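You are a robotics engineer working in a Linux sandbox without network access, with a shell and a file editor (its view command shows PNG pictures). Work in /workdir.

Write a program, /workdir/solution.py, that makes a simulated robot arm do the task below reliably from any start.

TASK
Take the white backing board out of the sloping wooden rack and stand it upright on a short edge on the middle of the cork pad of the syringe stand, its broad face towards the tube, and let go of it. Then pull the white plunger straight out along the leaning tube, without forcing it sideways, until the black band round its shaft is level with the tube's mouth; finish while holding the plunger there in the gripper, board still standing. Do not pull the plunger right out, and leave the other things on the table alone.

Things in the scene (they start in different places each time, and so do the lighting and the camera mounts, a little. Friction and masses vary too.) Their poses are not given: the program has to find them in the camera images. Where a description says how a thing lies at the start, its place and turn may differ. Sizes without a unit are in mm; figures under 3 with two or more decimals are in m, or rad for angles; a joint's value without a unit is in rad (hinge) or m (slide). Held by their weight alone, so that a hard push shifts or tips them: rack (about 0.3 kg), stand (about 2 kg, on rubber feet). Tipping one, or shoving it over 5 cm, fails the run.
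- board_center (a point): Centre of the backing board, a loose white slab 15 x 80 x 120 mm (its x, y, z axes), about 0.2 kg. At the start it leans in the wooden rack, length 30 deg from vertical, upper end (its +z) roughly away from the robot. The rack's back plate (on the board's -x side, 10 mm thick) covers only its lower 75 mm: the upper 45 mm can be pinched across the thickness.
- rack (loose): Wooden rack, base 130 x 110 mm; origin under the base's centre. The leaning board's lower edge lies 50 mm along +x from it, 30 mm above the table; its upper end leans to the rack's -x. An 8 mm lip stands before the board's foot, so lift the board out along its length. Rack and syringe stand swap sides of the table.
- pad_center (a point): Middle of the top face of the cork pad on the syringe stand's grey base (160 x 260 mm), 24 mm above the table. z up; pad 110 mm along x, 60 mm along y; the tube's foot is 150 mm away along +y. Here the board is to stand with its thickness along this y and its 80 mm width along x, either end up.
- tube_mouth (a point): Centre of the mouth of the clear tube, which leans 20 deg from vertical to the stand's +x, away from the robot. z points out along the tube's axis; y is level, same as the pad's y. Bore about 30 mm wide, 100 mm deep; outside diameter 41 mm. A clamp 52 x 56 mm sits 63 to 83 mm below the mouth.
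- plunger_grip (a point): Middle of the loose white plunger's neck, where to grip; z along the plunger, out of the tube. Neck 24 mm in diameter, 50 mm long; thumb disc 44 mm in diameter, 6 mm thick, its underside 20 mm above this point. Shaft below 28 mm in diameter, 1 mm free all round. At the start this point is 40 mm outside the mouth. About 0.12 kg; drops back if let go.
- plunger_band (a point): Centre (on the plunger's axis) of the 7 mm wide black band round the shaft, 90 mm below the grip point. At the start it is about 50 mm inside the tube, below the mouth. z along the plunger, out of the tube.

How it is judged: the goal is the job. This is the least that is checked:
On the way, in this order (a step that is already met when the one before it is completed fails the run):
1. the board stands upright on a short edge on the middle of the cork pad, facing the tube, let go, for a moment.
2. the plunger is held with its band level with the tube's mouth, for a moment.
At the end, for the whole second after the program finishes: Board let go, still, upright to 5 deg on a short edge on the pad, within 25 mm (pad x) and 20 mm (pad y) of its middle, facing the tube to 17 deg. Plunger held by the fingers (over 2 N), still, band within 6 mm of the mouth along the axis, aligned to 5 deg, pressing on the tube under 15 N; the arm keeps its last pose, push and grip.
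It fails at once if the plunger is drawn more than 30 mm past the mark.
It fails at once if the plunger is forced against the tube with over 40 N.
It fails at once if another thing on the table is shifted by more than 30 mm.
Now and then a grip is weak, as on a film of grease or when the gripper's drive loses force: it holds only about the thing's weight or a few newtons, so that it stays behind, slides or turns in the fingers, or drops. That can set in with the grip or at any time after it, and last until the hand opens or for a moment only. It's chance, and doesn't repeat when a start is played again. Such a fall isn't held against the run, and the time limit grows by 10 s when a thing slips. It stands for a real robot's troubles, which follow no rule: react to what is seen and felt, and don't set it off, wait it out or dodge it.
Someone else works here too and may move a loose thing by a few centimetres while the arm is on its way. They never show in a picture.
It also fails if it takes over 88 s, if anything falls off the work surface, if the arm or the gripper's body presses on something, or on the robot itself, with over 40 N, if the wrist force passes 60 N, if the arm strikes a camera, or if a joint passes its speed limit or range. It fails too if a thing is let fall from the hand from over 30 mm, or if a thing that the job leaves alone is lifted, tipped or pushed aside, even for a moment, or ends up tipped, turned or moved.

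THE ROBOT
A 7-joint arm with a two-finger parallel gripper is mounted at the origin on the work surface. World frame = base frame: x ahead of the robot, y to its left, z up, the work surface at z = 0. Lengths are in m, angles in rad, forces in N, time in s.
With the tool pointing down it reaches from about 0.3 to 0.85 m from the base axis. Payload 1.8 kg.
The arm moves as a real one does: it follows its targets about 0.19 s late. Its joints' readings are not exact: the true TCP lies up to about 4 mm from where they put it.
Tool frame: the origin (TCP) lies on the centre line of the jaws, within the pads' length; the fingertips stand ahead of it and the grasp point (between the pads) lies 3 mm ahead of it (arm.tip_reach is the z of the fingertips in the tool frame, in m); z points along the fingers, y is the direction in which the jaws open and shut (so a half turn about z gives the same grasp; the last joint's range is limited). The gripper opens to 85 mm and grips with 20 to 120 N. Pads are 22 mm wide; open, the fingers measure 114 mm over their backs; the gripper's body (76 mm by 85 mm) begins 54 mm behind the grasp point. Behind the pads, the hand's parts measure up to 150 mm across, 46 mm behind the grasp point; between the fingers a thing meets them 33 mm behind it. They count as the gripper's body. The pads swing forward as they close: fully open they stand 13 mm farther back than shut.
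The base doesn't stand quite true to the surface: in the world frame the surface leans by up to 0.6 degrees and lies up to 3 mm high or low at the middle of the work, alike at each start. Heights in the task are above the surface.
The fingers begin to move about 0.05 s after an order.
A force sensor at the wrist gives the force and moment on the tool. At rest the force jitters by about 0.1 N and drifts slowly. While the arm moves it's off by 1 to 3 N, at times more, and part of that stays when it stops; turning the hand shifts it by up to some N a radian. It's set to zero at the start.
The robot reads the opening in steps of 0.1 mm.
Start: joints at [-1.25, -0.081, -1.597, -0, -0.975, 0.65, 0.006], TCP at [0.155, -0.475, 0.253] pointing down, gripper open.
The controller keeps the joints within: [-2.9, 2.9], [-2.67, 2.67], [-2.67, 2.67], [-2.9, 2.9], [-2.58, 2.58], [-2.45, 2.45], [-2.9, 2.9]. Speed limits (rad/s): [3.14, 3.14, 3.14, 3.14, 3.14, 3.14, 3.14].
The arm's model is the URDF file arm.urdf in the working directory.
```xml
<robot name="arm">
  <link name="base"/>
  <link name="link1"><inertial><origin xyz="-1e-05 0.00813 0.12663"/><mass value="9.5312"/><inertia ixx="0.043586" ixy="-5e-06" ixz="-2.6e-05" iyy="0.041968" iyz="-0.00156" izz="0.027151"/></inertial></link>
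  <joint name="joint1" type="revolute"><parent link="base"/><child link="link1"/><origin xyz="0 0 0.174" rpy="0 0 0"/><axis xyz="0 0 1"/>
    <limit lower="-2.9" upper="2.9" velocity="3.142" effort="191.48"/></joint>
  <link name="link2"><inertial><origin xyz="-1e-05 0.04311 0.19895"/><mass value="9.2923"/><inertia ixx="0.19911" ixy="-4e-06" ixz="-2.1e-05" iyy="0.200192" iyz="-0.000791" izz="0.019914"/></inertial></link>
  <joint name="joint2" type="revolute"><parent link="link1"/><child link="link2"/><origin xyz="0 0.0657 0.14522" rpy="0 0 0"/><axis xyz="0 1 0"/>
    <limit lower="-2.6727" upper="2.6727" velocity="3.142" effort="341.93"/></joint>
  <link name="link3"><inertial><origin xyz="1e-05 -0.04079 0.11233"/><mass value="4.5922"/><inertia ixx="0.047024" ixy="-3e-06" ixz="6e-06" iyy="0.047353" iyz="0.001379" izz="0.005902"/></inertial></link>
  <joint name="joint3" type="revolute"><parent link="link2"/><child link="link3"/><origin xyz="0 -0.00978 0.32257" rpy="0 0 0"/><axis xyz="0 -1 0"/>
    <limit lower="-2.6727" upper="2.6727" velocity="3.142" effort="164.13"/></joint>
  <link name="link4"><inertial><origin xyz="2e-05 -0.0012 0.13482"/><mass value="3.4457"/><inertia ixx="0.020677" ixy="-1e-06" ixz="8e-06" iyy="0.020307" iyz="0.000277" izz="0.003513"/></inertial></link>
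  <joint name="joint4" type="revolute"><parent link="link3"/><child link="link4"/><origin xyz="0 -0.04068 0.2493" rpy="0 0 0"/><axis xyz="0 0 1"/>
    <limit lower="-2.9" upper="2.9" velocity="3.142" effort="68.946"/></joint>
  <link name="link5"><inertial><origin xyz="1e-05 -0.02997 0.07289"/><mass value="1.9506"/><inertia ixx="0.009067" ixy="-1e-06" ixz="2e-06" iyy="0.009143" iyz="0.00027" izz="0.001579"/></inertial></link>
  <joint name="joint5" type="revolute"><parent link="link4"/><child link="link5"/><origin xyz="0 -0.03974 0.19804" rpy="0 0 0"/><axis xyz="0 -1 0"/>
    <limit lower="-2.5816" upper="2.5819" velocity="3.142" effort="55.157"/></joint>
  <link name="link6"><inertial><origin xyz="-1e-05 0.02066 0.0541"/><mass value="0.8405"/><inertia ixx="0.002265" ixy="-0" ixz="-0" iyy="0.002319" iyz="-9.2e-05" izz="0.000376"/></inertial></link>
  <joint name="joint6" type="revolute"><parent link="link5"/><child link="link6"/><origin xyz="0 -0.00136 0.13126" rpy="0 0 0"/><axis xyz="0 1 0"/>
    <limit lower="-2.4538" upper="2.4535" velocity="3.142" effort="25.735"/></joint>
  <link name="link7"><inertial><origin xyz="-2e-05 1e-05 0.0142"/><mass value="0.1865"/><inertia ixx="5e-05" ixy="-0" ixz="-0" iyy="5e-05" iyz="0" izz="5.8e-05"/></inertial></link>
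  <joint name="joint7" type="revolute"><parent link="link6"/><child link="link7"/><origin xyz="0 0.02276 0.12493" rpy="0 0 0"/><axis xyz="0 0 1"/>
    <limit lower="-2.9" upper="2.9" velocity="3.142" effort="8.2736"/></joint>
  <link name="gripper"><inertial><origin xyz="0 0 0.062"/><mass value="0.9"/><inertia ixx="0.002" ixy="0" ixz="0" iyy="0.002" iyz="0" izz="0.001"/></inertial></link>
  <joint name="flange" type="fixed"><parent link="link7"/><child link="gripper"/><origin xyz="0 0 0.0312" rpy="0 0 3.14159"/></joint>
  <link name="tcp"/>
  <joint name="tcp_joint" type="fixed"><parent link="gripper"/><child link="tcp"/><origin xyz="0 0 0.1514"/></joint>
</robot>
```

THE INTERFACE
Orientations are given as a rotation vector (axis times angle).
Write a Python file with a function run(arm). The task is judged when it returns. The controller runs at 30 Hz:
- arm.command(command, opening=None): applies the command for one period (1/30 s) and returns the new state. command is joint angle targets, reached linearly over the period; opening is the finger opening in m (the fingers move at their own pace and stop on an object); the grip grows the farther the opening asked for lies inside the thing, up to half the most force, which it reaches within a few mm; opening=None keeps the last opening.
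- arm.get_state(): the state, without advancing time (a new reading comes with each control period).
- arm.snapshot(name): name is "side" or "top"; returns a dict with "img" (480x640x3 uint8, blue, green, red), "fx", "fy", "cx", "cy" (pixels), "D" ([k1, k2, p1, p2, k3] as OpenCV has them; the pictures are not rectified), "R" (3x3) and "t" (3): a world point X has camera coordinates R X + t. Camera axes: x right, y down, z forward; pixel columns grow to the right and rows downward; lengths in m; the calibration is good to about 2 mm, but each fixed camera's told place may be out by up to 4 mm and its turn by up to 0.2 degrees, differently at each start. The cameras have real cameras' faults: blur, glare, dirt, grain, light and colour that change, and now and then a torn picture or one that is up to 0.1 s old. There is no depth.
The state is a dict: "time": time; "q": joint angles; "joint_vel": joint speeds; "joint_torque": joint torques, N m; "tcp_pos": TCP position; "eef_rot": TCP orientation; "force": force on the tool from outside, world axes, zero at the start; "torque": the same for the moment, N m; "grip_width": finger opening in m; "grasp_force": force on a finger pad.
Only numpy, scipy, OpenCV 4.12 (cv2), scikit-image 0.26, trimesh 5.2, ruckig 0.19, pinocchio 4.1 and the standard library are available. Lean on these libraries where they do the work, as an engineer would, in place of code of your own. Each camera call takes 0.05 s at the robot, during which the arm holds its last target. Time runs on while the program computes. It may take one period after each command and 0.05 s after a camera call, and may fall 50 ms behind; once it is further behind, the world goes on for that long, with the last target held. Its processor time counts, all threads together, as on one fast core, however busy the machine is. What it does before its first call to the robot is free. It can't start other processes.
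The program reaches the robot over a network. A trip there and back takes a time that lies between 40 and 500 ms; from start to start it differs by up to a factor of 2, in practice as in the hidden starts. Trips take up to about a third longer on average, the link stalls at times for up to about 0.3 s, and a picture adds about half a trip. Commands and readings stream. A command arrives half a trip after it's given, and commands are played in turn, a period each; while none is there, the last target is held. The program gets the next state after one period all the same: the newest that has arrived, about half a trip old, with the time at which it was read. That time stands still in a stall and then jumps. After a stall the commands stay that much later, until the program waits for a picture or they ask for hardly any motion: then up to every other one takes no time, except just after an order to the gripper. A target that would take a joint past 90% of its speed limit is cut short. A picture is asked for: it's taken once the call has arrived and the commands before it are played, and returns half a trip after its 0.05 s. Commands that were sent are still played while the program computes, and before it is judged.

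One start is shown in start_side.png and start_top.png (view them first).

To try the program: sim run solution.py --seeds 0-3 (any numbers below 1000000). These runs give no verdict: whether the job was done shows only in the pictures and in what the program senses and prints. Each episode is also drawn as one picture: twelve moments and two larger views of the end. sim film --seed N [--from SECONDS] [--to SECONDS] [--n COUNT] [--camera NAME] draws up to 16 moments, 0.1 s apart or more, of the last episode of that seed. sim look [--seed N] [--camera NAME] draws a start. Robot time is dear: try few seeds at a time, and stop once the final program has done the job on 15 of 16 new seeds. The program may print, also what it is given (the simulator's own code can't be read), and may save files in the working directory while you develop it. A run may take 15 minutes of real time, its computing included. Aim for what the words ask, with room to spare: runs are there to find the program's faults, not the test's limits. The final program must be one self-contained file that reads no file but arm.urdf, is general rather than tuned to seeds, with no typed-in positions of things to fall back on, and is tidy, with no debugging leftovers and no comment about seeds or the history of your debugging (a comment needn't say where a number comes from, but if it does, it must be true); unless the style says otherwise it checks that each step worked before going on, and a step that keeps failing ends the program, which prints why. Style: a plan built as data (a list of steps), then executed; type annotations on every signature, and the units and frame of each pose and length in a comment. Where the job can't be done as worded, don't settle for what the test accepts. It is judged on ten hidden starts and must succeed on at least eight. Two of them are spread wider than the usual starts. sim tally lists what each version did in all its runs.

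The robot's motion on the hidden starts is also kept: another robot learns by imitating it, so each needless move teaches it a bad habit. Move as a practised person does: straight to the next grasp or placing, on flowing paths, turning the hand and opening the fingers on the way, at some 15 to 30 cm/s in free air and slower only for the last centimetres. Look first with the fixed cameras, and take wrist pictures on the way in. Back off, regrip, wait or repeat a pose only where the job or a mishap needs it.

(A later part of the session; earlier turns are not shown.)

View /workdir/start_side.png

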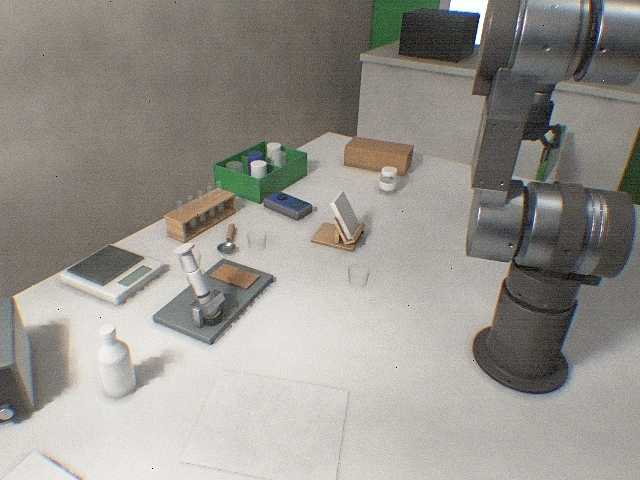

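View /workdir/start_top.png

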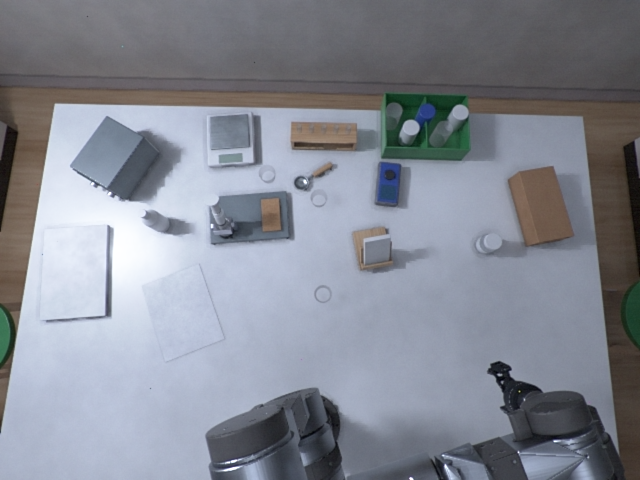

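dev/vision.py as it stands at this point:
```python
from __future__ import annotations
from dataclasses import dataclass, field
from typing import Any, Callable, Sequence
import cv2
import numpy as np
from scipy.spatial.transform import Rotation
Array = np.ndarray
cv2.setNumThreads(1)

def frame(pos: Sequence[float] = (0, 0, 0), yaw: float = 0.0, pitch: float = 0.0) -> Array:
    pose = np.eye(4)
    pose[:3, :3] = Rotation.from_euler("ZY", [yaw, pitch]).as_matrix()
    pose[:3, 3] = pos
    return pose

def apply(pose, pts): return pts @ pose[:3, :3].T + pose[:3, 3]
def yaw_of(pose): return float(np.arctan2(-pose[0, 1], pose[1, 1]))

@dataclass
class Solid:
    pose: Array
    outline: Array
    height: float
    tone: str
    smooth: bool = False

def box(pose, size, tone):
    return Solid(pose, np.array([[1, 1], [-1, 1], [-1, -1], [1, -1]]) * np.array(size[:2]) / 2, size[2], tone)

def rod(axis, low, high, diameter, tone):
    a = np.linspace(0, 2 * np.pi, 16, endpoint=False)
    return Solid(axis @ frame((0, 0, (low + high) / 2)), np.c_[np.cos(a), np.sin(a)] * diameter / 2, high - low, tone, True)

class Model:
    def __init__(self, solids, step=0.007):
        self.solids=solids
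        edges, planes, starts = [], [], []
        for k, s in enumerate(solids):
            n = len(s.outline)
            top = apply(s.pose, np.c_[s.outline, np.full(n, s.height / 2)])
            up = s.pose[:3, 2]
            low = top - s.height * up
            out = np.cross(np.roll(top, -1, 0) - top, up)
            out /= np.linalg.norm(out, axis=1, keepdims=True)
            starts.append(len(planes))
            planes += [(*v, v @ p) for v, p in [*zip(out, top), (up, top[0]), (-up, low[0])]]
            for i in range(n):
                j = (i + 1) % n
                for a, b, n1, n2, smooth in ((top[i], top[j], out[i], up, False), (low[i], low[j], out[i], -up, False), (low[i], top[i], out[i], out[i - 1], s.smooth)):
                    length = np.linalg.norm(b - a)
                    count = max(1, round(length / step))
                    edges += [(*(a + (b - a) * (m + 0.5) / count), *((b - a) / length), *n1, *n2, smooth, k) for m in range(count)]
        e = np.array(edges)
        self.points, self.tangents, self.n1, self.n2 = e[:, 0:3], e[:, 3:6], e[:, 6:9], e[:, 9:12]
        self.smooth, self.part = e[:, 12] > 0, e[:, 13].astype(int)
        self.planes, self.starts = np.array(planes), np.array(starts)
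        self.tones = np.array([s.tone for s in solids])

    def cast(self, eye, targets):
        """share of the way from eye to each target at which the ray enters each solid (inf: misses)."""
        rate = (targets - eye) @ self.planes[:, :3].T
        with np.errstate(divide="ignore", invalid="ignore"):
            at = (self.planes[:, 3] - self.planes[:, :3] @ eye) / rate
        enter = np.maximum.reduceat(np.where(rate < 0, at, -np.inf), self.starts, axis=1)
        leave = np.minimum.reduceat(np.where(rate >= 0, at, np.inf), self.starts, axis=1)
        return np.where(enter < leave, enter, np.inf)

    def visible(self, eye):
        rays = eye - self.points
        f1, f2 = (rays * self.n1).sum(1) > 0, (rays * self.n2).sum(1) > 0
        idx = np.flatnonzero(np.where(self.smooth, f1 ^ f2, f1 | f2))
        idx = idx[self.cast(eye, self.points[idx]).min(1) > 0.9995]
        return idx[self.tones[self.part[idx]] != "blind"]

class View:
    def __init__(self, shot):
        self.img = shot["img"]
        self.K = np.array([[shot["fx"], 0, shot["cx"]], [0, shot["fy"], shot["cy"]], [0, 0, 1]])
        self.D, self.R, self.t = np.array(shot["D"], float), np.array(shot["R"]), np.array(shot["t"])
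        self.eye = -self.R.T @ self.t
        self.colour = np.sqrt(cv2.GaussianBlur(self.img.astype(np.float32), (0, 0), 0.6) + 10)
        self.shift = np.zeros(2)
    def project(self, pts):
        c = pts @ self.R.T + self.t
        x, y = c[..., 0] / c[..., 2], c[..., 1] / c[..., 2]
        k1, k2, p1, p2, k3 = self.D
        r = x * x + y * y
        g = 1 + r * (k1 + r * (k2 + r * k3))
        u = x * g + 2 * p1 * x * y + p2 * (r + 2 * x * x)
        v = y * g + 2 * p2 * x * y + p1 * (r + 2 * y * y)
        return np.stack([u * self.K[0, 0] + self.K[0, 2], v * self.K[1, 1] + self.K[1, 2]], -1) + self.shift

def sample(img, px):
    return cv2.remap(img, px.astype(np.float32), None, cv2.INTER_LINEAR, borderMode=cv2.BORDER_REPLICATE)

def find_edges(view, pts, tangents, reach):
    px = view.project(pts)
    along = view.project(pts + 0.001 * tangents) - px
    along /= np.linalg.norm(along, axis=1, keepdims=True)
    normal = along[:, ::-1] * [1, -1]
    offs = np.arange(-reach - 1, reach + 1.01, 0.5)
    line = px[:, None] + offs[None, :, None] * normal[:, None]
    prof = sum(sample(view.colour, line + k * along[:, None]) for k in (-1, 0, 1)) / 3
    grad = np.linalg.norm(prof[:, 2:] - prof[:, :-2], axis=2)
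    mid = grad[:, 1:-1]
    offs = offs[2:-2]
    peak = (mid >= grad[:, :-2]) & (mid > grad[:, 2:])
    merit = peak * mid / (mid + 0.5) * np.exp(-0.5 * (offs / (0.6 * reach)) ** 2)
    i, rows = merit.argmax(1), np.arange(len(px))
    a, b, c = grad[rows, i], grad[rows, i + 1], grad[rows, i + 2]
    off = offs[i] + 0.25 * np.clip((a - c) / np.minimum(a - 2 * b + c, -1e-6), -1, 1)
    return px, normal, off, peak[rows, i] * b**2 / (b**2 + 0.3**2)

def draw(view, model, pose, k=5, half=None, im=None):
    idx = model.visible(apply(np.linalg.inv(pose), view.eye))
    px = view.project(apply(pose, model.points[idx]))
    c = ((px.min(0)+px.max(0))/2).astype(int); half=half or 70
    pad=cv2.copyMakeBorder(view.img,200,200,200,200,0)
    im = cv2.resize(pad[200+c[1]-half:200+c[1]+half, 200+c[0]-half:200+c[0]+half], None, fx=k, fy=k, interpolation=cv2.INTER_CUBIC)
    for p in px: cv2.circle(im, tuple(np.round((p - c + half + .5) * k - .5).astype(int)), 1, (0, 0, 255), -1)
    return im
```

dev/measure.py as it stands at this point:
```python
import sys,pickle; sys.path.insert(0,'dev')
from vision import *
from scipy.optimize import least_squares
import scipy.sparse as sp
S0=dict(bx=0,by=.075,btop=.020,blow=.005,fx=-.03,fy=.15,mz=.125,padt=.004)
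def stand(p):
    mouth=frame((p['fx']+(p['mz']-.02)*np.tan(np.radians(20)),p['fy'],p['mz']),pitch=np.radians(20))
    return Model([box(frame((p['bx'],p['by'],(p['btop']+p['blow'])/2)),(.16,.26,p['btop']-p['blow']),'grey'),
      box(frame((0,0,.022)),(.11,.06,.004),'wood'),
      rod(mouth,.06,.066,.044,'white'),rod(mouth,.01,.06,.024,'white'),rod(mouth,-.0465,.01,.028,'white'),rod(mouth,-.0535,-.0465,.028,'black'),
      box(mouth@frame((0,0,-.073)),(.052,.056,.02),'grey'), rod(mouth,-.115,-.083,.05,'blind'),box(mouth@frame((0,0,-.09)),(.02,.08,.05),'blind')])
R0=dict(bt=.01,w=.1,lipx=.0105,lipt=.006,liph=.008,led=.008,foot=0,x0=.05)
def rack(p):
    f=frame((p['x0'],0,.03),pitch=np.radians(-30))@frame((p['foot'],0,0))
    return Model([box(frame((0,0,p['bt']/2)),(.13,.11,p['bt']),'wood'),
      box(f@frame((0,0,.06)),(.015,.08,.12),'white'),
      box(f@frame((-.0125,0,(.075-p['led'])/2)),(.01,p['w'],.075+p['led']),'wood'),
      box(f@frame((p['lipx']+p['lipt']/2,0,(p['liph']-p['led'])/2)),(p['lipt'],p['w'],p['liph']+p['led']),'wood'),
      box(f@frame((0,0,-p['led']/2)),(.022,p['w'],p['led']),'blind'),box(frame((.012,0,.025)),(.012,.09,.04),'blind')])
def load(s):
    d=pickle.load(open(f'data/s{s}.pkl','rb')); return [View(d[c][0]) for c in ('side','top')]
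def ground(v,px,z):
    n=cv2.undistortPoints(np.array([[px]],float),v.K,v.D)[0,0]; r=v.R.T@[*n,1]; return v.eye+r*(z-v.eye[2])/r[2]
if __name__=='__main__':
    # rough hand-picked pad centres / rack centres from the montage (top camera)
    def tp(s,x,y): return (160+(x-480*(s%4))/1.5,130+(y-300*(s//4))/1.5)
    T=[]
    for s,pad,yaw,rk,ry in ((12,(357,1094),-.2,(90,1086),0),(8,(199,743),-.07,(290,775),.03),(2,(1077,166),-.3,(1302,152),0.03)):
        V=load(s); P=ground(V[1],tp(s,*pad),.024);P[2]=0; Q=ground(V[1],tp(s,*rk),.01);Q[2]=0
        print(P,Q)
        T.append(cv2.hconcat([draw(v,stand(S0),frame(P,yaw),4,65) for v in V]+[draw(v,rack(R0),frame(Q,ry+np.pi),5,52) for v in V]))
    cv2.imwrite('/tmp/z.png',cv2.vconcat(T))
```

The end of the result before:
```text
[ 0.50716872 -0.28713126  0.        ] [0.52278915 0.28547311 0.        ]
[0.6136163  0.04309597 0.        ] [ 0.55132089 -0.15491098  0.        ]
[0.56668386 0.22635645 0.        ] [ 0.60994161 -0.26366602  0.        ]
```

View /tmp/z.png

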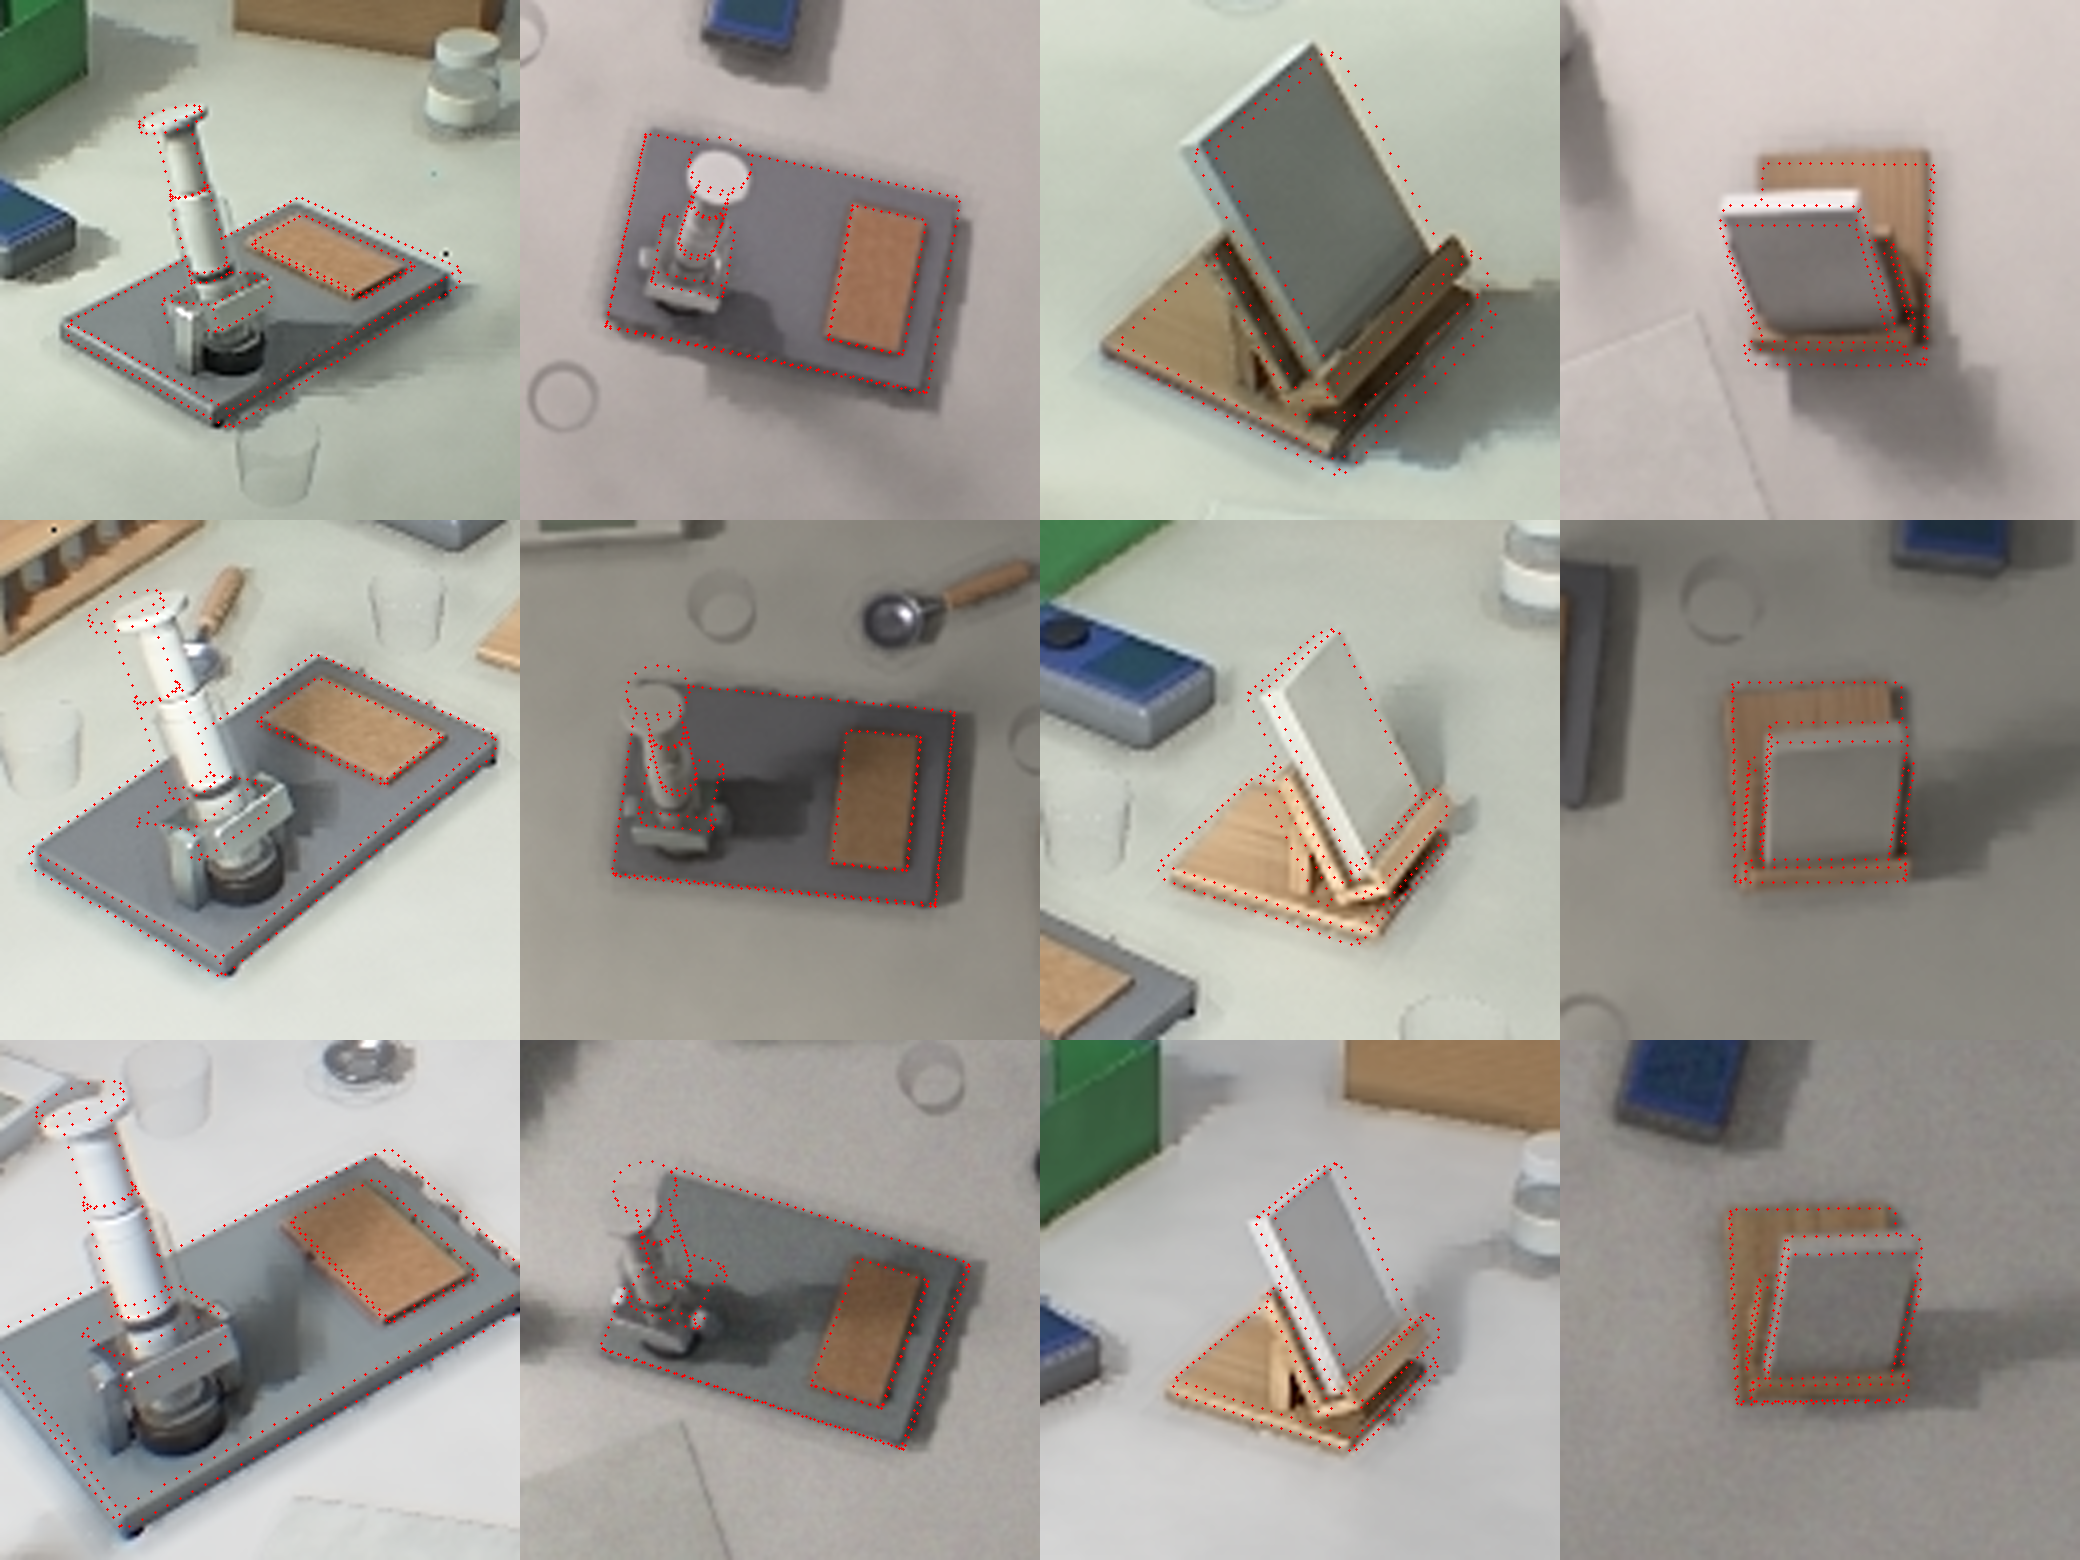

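```bash
cd /workdir; python - <<'E'
s=open('dev/vision.py').read()
a=s.index('class View:'); b=s.index('def sample(')
s=s[:a]+'''class View:
    def __init__(self, shot):
        K = np.array([[shot["fx"], 0, shot["cx"]], [0, shot["fy"], shot["cy"]], [0, 0, 1]])
        self.img = cv2.undistort(shot["img"], K, np.array(shot["D"], float))
        R, t = np.array(shot["R"]), np.array(shot["t"])
        self.KR, self.eye = K @ R, -R.T @ t
        img = self.img.astype(np.float32)
        self.colour = np.sqrt(img + 10)
        blue, green, red = cv2.split(cv2.log(cv2.GaussianBlur(img, (0, 0), 1.2) + 10))
        warmth = np.minimum(red - green, 0.5 * (red - blue))
        table = np.median(sample(warmth, self.project(GRID)))
        self.cues = cv2.merge([np.clip(warmth - table, 0, 0.15), green])
    def project(self, pts):
        c = (pts - self.eye) @ self.KR.T
        return c[..., :2] / c[..., 2:]
    def rays(self, px):
        return np.c_[px, np.ones(len(px))] @ np.linalg.inv(self.KR).T

GRID = np.stack(np.meshgrid(np.arange(0.28, 0.85, 0.01), np.arange(-0.5, 0.5, 0.01), [0.024], indexing="ij"), -1)[:, :, 0]
TONES = {"wood": (1, 0.6), "grey": (0, 0.3), "white": (0, 1), "black": (0, 0.2), "table": (0, 1)}

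def wood_spots(views):
    heat = sum(cv2.GaussianBlur(sample(v.cues, v.project(GRID))[..., 0], (0, 0), 2.5) for v in views)
    peaks = np.argwhere((heat == cv2.dilate(heat, np.ones((9, 9)))) & (heat > 0.2 * heat.max()))
    return [GRID[i, j] * [1, 1, 0] for i, j in sorted(peaks, key=lambda p: -heat[p[0], p[1]])[:8]]

def template(model, pose, view, n=26):
    px = view.project(apply(pose, model.points[::4]))
    low, high = px.min(0) - 8, px.max(0) + 8
    px = np.stack(np.meshgrid(*np.linspace(low, high, n).T), -1).reshape(-1, 2)
    back = np.linalg.inv(pose)
    eye, rays = apply(back, view.eye), view.rays(px) @ back[:3, :3].T
    hits = model.cast(eye, eye + rays)
    depth = hits.min(1)
    on = np.isfinite(depth)
    near = cv2.dilate(on.reshape(n, n).astype(np.uint8), np.ones((5, 5))).ravel() > 0
    depth[~on] = -eye[2] / rays[~on, 2]
    looks = np.where(on[:, None], model.looks[hits.argmin(1)], TONES["table"])
    return apply(pose, eye + rays * depth[:, None])[near], looks[near]

def search(model, views, centre, yaws, radius, step):
    d = np.arange(-radius, radius + 1e-6, step)
    moves = np.stack(np.meshgrid(d, d, [0]), -1).reshape(-1, 3)
    best = (-np.inf, None)
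    for yaw in yaws:
        score = 0
        for v in views:
            pts, looks = template(model, frame(centre, yaw), v)
            c = ((pts - v.eye) @ v.KR.T).astype(np.float32) + (moves @ v.KR.T).astype(np.float32)[:, None]
            seen = sample(v.cues, cv2.merge([c[..., 0] / c[..., 2], c[..., 1] / c[..., 2]]))
            for k, (weight, floor) in enumerate(((0.6, 0.01), (0.4, 0.03))):
                want = looks[:, k] - looks[:, k].mean()
                got = np.ascontiguousarray(seen[..., k])
                score = score + weight * (got @ want) / len(want) / (want.std() + 1e-6) / np.hypot(got.std(1), floor) / len(views)
        if score.max() > best[0]:
            best = (score.max(), frame(centre + moves[score.argmax()], yaw))
    return best

def twisted(pose, twist):
    step = np.eye(4)
    step[:3, :3], step[:3, 3] = Rotation.from_rotvec(twist[3:]).as_matrix(), twist[:3]
    return pose @ step

def fit(model, start, spread, views, shifts, shift_spread, reaches=(4, 4, 3, 2, 2, 1.5)):
    x = np.zeros(6 + 2 * len(views))
    prior = np.diag(1 / np.r_[spread, np.full(2 * len(views), shift_spread)] ** 2)
    idxs = [model.visible(apply(np.linalg.inv(start), v.eye)) for v in views]
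    for reach in reaches:
        pose = twisted(start, x[:6])
        rows, offs, weights = [], [], []
        for k, (v, idx) in enumerate(zip(views, idxs)):
            local = model.points[idx]
            px, normal, off, weight = find_edges(v, apply(pose, local), model.tangents[idx] @ pose[:3, :3].T, reach, shifts[k] + x[6 + 2 * k:8 + 2 * k])
            slope = np.stack([((v.project(apply(pose, local + 1e-4 * e)) - px) * normal).sum(1) / 1e-4 for e in np.eye(3)], 1)
            row = np.zeros((len(idx), len(x)))
            row[:, :3], row[:, 3:6], row[:, 6 + 2 * k:8 + 2 * k] = slope, np.cross(local, slope), normal
            rows.append(row); offs.append(off); weights.append(weight)
        J, off, weight = np.vstack(rows), np.concatenate(offs), np.concatenate(weights)
        step = np.zeros_like(x)
        for _ in range(4):
            w = weight / (1 + ((off - J @ step) / (0.35 * reach)) ** 2) ** 2
            step = np.linalg.solve(J.T @ (J * w[:, None]) + prior, J.T @ (w * off) - prior @ x)
        x += step
    support = float(np.mean(weight * (np.abs(off - J @ step) < 0.8)))
    return twisted(start, x[:6]), shifts + x[6:].reshape(-1, 2), support

'''+s[b:]
s=s.replace('def find_edges(view, pts, tangents, reach):','def find_edges(view, pts, tangents, reach, shift):').replace('line = px[:, None] +','line = (px + shift)[:, None] +')
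s=s.replace('''        self.tones = np.array([s.tone for s in solids])''','''        self.looks = np.array([TONES[s.tone.lstrip("~")] for s in solids]); self.sharp=np.array([s.tone[0]!="~" for s in solids])''').replace('self.tones[self.part[idx]] != "blind"','self.sharp[self.part[idx]]')
s=s.replace('half=None, im=None','half=None, shift=0').replace("px = view.project(apply(pose, model.points[idx]))\n    c =","px = view.project(apply(pose, model.points[idx]))+shift\n    c =")
open('dev/vision.py','w').write(s)
s=open('dev/measure.py').read()
s=s[:s.index('def ground')]
s=s.replace("(.052,.056,.02),'grey')","(.052,.056,.02),'~grey')").replace(".05,'blind')",".05,'~black')").replace("(.02,.08,.05),'blind'","(.02,.08,.05),'~grey'").replace("'blind'","'~wood'")
s+='''
def locate(model,V,spots,yaw0):
    c=[search(model,V,p,yaw0+np.radians(np.arange(-60,61,20)),.036,.012) for p in spots]
    c.sort(key=lambda x:-x[0])
    sc,P=search(model,V,c[0][1][:3,3],yaw_of(c[0][1])+np.radians(np.arange(-16,17,4)),.016,.004)
    return (*fit(model,P,[.01,.01,.003,1e-6,1e-6,.1],V,np.zeros((2,2)),1.3),sc,c[0][0],c[1][0],P)
if __name__=='__main__':
    import time
    ms,mr=stand(S0),rack(R0); T=[];out={}
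    for s in range(20):
        t=time.process_time();V=load(s); t1=time.process_time(); spots=wood_spots(V); row=[]
        for m,y,nm in ((ms,0,'stand'),(mr,np.pi,'rack')):
            P,sh,sup,sc,c0,c1,P0=locate(m,V,spots,y); out[s,nm]=(P,sh)
            print(s,nm,len(spots),(P[:3,3]*1000).round(1),round(np.degrees(yaw_of(P)),1),sh.round(1).ravel(),'sup %.2f sc %.2f %.2f/%.2f'%(sup,sc,c0,c1),'d %.1f %.1f'%(1000*np.linalg.norm(P[:3,3]-P0[:3,3]),np.degrees(yaw_of(P)-yaw_of(P0))),'t %.2f %.2f'%(t1-t,time.process_time()-t))
            row+=[draw(v,m,P,2,62,h) for v,h in zip(V,sh)]
        T.append(cv2.hconcat(row))
    pickle.dump(out,open('/tmp/poses.pkl','wb'))
    cv2.imwrite('/tmp/z.png',cv2.vconcat([cv2.hconcat(T[i:i+2]) for i in range(0,20,2)]))
'''
open('dev/measure.py','w').write(s)
E
export OMP_NUM_THREADS=1; python dev/measure.py
```

View /tmp/z.png

```text
0 stand 3 [631.4 102.1  -1.4] 9.9 [ 0.4  0.8 -0.1 -0.6] sup 0.43 sc 0.68 0.65/0.36 d 3.5 -2.1 t 0.03 0.13
0 rack 3 [ 459.  -275.3   -1.1] 133.1 [ 0.8  1.3 -0.1 -0.8] sup 0.81 sc 0.71 0.51/0.35 d 4.6 -10.9 t 0.03 0.21
1 stand 3 [ 509.2 -369.    -0.6] 0.8 [-0.4  0.  -0.2 -0.1] sup 0.61 sc 0.85 0.83/0.36 d 4.4 0.8 t 0.02 0.12
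1 rack 3 [ 6.344e+02  1.074e+02 -1.000e-01] 169.3 [-0.1 -0.4 -1.3  0.1] sup 0.82 sc 0.53 0.42/0.41 d 2.5 13.3 t 0.02 0.20
2 stand 3 [566.7 228.2  -1.2] -14.1 [ 0.3 -0.1 -0.8 -0.8] sup 0.59 sc 0.84 0.81/0.37 d 4.1 -2.1 t 0.02 0.11
2 rack 3 [ 613.6 -263.2   -1.5] -176.2 [-0.7  0.6  0.1  0.7] sup 0.83 sc 0.73 0.67/0.30 d 2.3 -356.2 t 0.02 0.19
3 stand 3 [ 6.268e+02  1.122e+02 -5.000e-01] -7.8 [-0.2  0.2 -0.7  0.2] sup 0.67 sc 0.77 0.75/0.36 d 2.0 0.2 t 0.01 0.11
3 rack 3 [ 495.9 -238.1    0.6] 161.8 [ 0.2 -0.1 -0.3 -0.1] sup 0.85 sc 0.78 0.77/0.34 d 2.0 1.8 t 0.01 0.19
4 stand 6 [645.4 126.   -0.7] 19.0 [-0.6  0.6  0.7  0.6] sup 0.56 sc 0.79 0.77/0.33 d 2.7 -1.0 t 0.01 0.17
4 rack 6 [ 616.4 -108.6   -2.2] -149.2 [-0.9  0.7  0.6  0.5] sup 0.79 sc 0.67 0.57/0.32 d 4.2 -1.2 t 0.01 0.29
5 stand 3 [ 468.4 -305.    -4. ] -15.8 [ 0.   0.3 -0.3  0.7] sup 0.69 sc 0.85 0.81/0.34 d 9.1 0.2 t 0.01 0.11
5 rack 3 [419.3 185.9  -0.8] -168.1 [-0.1  0.1 -1.   0.4] sup 0.77 sc 0.66 0.60/0.42 d 2.6 -0.1 t 0.01 0.20
6 stand 4 [ 562.3 -182.1    0.6] 18.5 [-0.2  0.   0.1  0.2] sup 0.55 sc 0.80 0.79/0.35 d 4.3 -1.5 t 0.02 0.13
6 rack 4 [543.7 189.2   1.3] 177.8 [-0.6 -0.5  0.6  0.7] sup 0.68 sc 0.77 0.76/0.54 d 1.5 -2.2 t 0.02 0.23
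7 stand 4 [ 567.4 -242.1   -0.8] 11.1 [-1.2  1.1  1.1  0.6] sup 0.70 sc 0.83 0.78/0.33 d 4.1 -0.9 t 0.01 0.13
7 rack 4 [ 5.688e+02  1.737e+02 -1.000e-01] 163.7 [-0.7 -0.1  0.1  0.7] sup 0.70 sc 0.77 0.64/0.50 d 2.8 3.7 t 0.01 0.23
8 stand 3 [612.4  42.4  -1. ] -4.4 [ 0.7  0.1 -1.1 -0.4] sup 0.70 sc 0.81 0.78/0.28 d 2.5 -0.4 t 0.01 0.12
8 rack 3 [ 547.5 -155.7   -0.6] -172.2 [ 0.5 -0.3 -0.7 -0.2] sup 0.83 sc 0.70 0.66/0.36 d 0.8 -0.2 t 0.01 0.20
9 stand 3 [ 476.9 -358.7   -2.7] -8.8 [ 0.5  1.8  0.4 -0.9] sup 0.61 sc 0.77 0.73/0.32 d 5.5 -0.8 t 0.02 0.11
9 rack 3 [645.1 238.8  -2.5] 140.3 [ 0.3  1.3  0.2 -1.1] sup 0.72 sc 0.73 0.57/0.38 d 4.9 4.3 t 0.02 0.19
10 stand 3 [553.4  78.   -1. ] 16.0 [-0.6  0.9  0.6  0. ] sup 0.53 sc 0.84 0.80/0.24 d 2.3 -0.0 t 0.01 0.11
10 rack 3 [ 669.3 -157.2   -1.6] -173.6 [-0.5  1.1  0.3  0.3] sup 0.83 sc 0.64 0.49/0.25 d 1.9 -1.6 t 0.01 0.19
11 stand 3 [492.4  81.4  -0.8] -12.8 [-0.8  0.1 -1.2  2. ] sup 0.69 sc 0.83 0.76/0.31 d 6.9 -0.8 t 0.02 0.11
11 rack 3 [ 467.1 -268.3    0.9] 134.6 [-0.9 -0.4  0.3  1. ] sup 0.72 sc 0.60 0.38/0.34 d 6.4 -9.4 t 0.02 0.19
12 stand 4 [ 510.9 -284.8   -1.8] -11.9 [-0.8  0.2  0.3  0.6] sup 0.67 sc 0.81 0.73/0.35 d 5.3 0.1 t 0.01 0.13
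12 rack 4 [ 5.330e+02  2.849e+02 -3.000e-01] -176.6 [-0.4 -0.1 -0.4  0.6] sup 0.78 sc 0.71 0.67/0.45 d 1.5 -0.6 t 0.01 0.22
13 stand 4 [ 601.5 -359.8   -1.7] -17.2 [ 0.4  1.4 -0.3 -0.5] sup 0.65 sc 0.83 0.80/0.38 d 4.4 -1.2 t 0.02 0.13
13 rack 4 [ 4.780e+02  1.901e+02 -4.000e-01] 167.5 [ 0.4  0.2 -1.  -0.5] sup 0.74 sc 0.69 0.58/0.44 d 2.0 -0.5 t 0.02 0.22
14 stand 4 [ 5.528e+02 -2.596e+02 -1.000e-01] 12.0 [-0.5 -0.4 -0.2  0.1] sup 0.56 sc 0.84 0.74/0.37 d 0.9 0.0 t 0.01 0.13
14 rack 4 [580.8 201.    0.9] -179.7 [-0.5 -0.7 -1.1  0.8] sup 0.74 sc 0.69 0.63/0.48 d 3.1 -359.7 t 0.01 0.23
15 stand 3 [599.4 210.4   0.9] -1.6 [ 0.2  0.1 -0.4 -0.5] sup 0.56 sc 0.81 0.81/0.42 d 1.1 -1.6 t 0.02 0.11
15 rack 3 [ 529.2 -123.9   -0.9] 163.0 [ 0.4  0.7 -0.6 -0.2] sup 0.84 sc 0.69 0.46/0.32 d 1.5 3.0 t 0.02 0.19
16 stand 3 [ 5.364e+02 -3.496e+02  2.000e-01] 16.9 [-0.5 -0.3  0.1  0.5] sup 0.51 sc 0.81 0.78/0.29 d 0.6 0.9 t 0.01 0.11
16 rack 3 [629.1 267.9   1. ] -175.3 [-1.1 -0.7 -0.5  1.5] sup 0.78 sc 0.66 0.64/0.39 d 3.3 0.7 t 0.01 0.20
17 stand 3 [425.1  82.5   0.9] 4.2 [-0.8 -0.1 -0.3  0.6] sup 0.59 sc 0.83 0.79/0.39 d 2.9 0.2 t 0.01 0.11
17 rack 3 [ 583.3 -353.3    1.1] 152.7 [-0.4 -1.1 -0.2  0.4] sup 0.80 sc 0.75 0.54/0.39 d 3.7 0.7 t 0.01 0.19
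18 stand 4 [ 646.8 -180.2   -1.4] 5.6 [-0.9  0.6  0.4  0.1] sup 0.63 sc 0.80 0.74/0.35 d 1.6 1.6 t 0.02 0.13
18 rack 4 [562.4 191.9  -0.9] 145.7 [-0.2  0.1  0.2  0.3] sup 0.68 sc 0.76 0.71/0.54 d 2.2 1.7 t 0.02 0.22
19 stand 4 [ 4.660e+02 -3.814e+02 -1.000e-01] 6.1 [-0.6 -0.4 -0.5  0.4] sup 0.55 sc 0.83 0.81/0.38 d 2.4 2.1 t 0.01 0.12
19 rack 4 [522.2 235.7   1.1] 161.9 [-0.1 -0.7 -1.5  0.6] sup 0.71 sc 0.76 0.73/0.57 d 3.4 1.9 t 0.01 0.22
```

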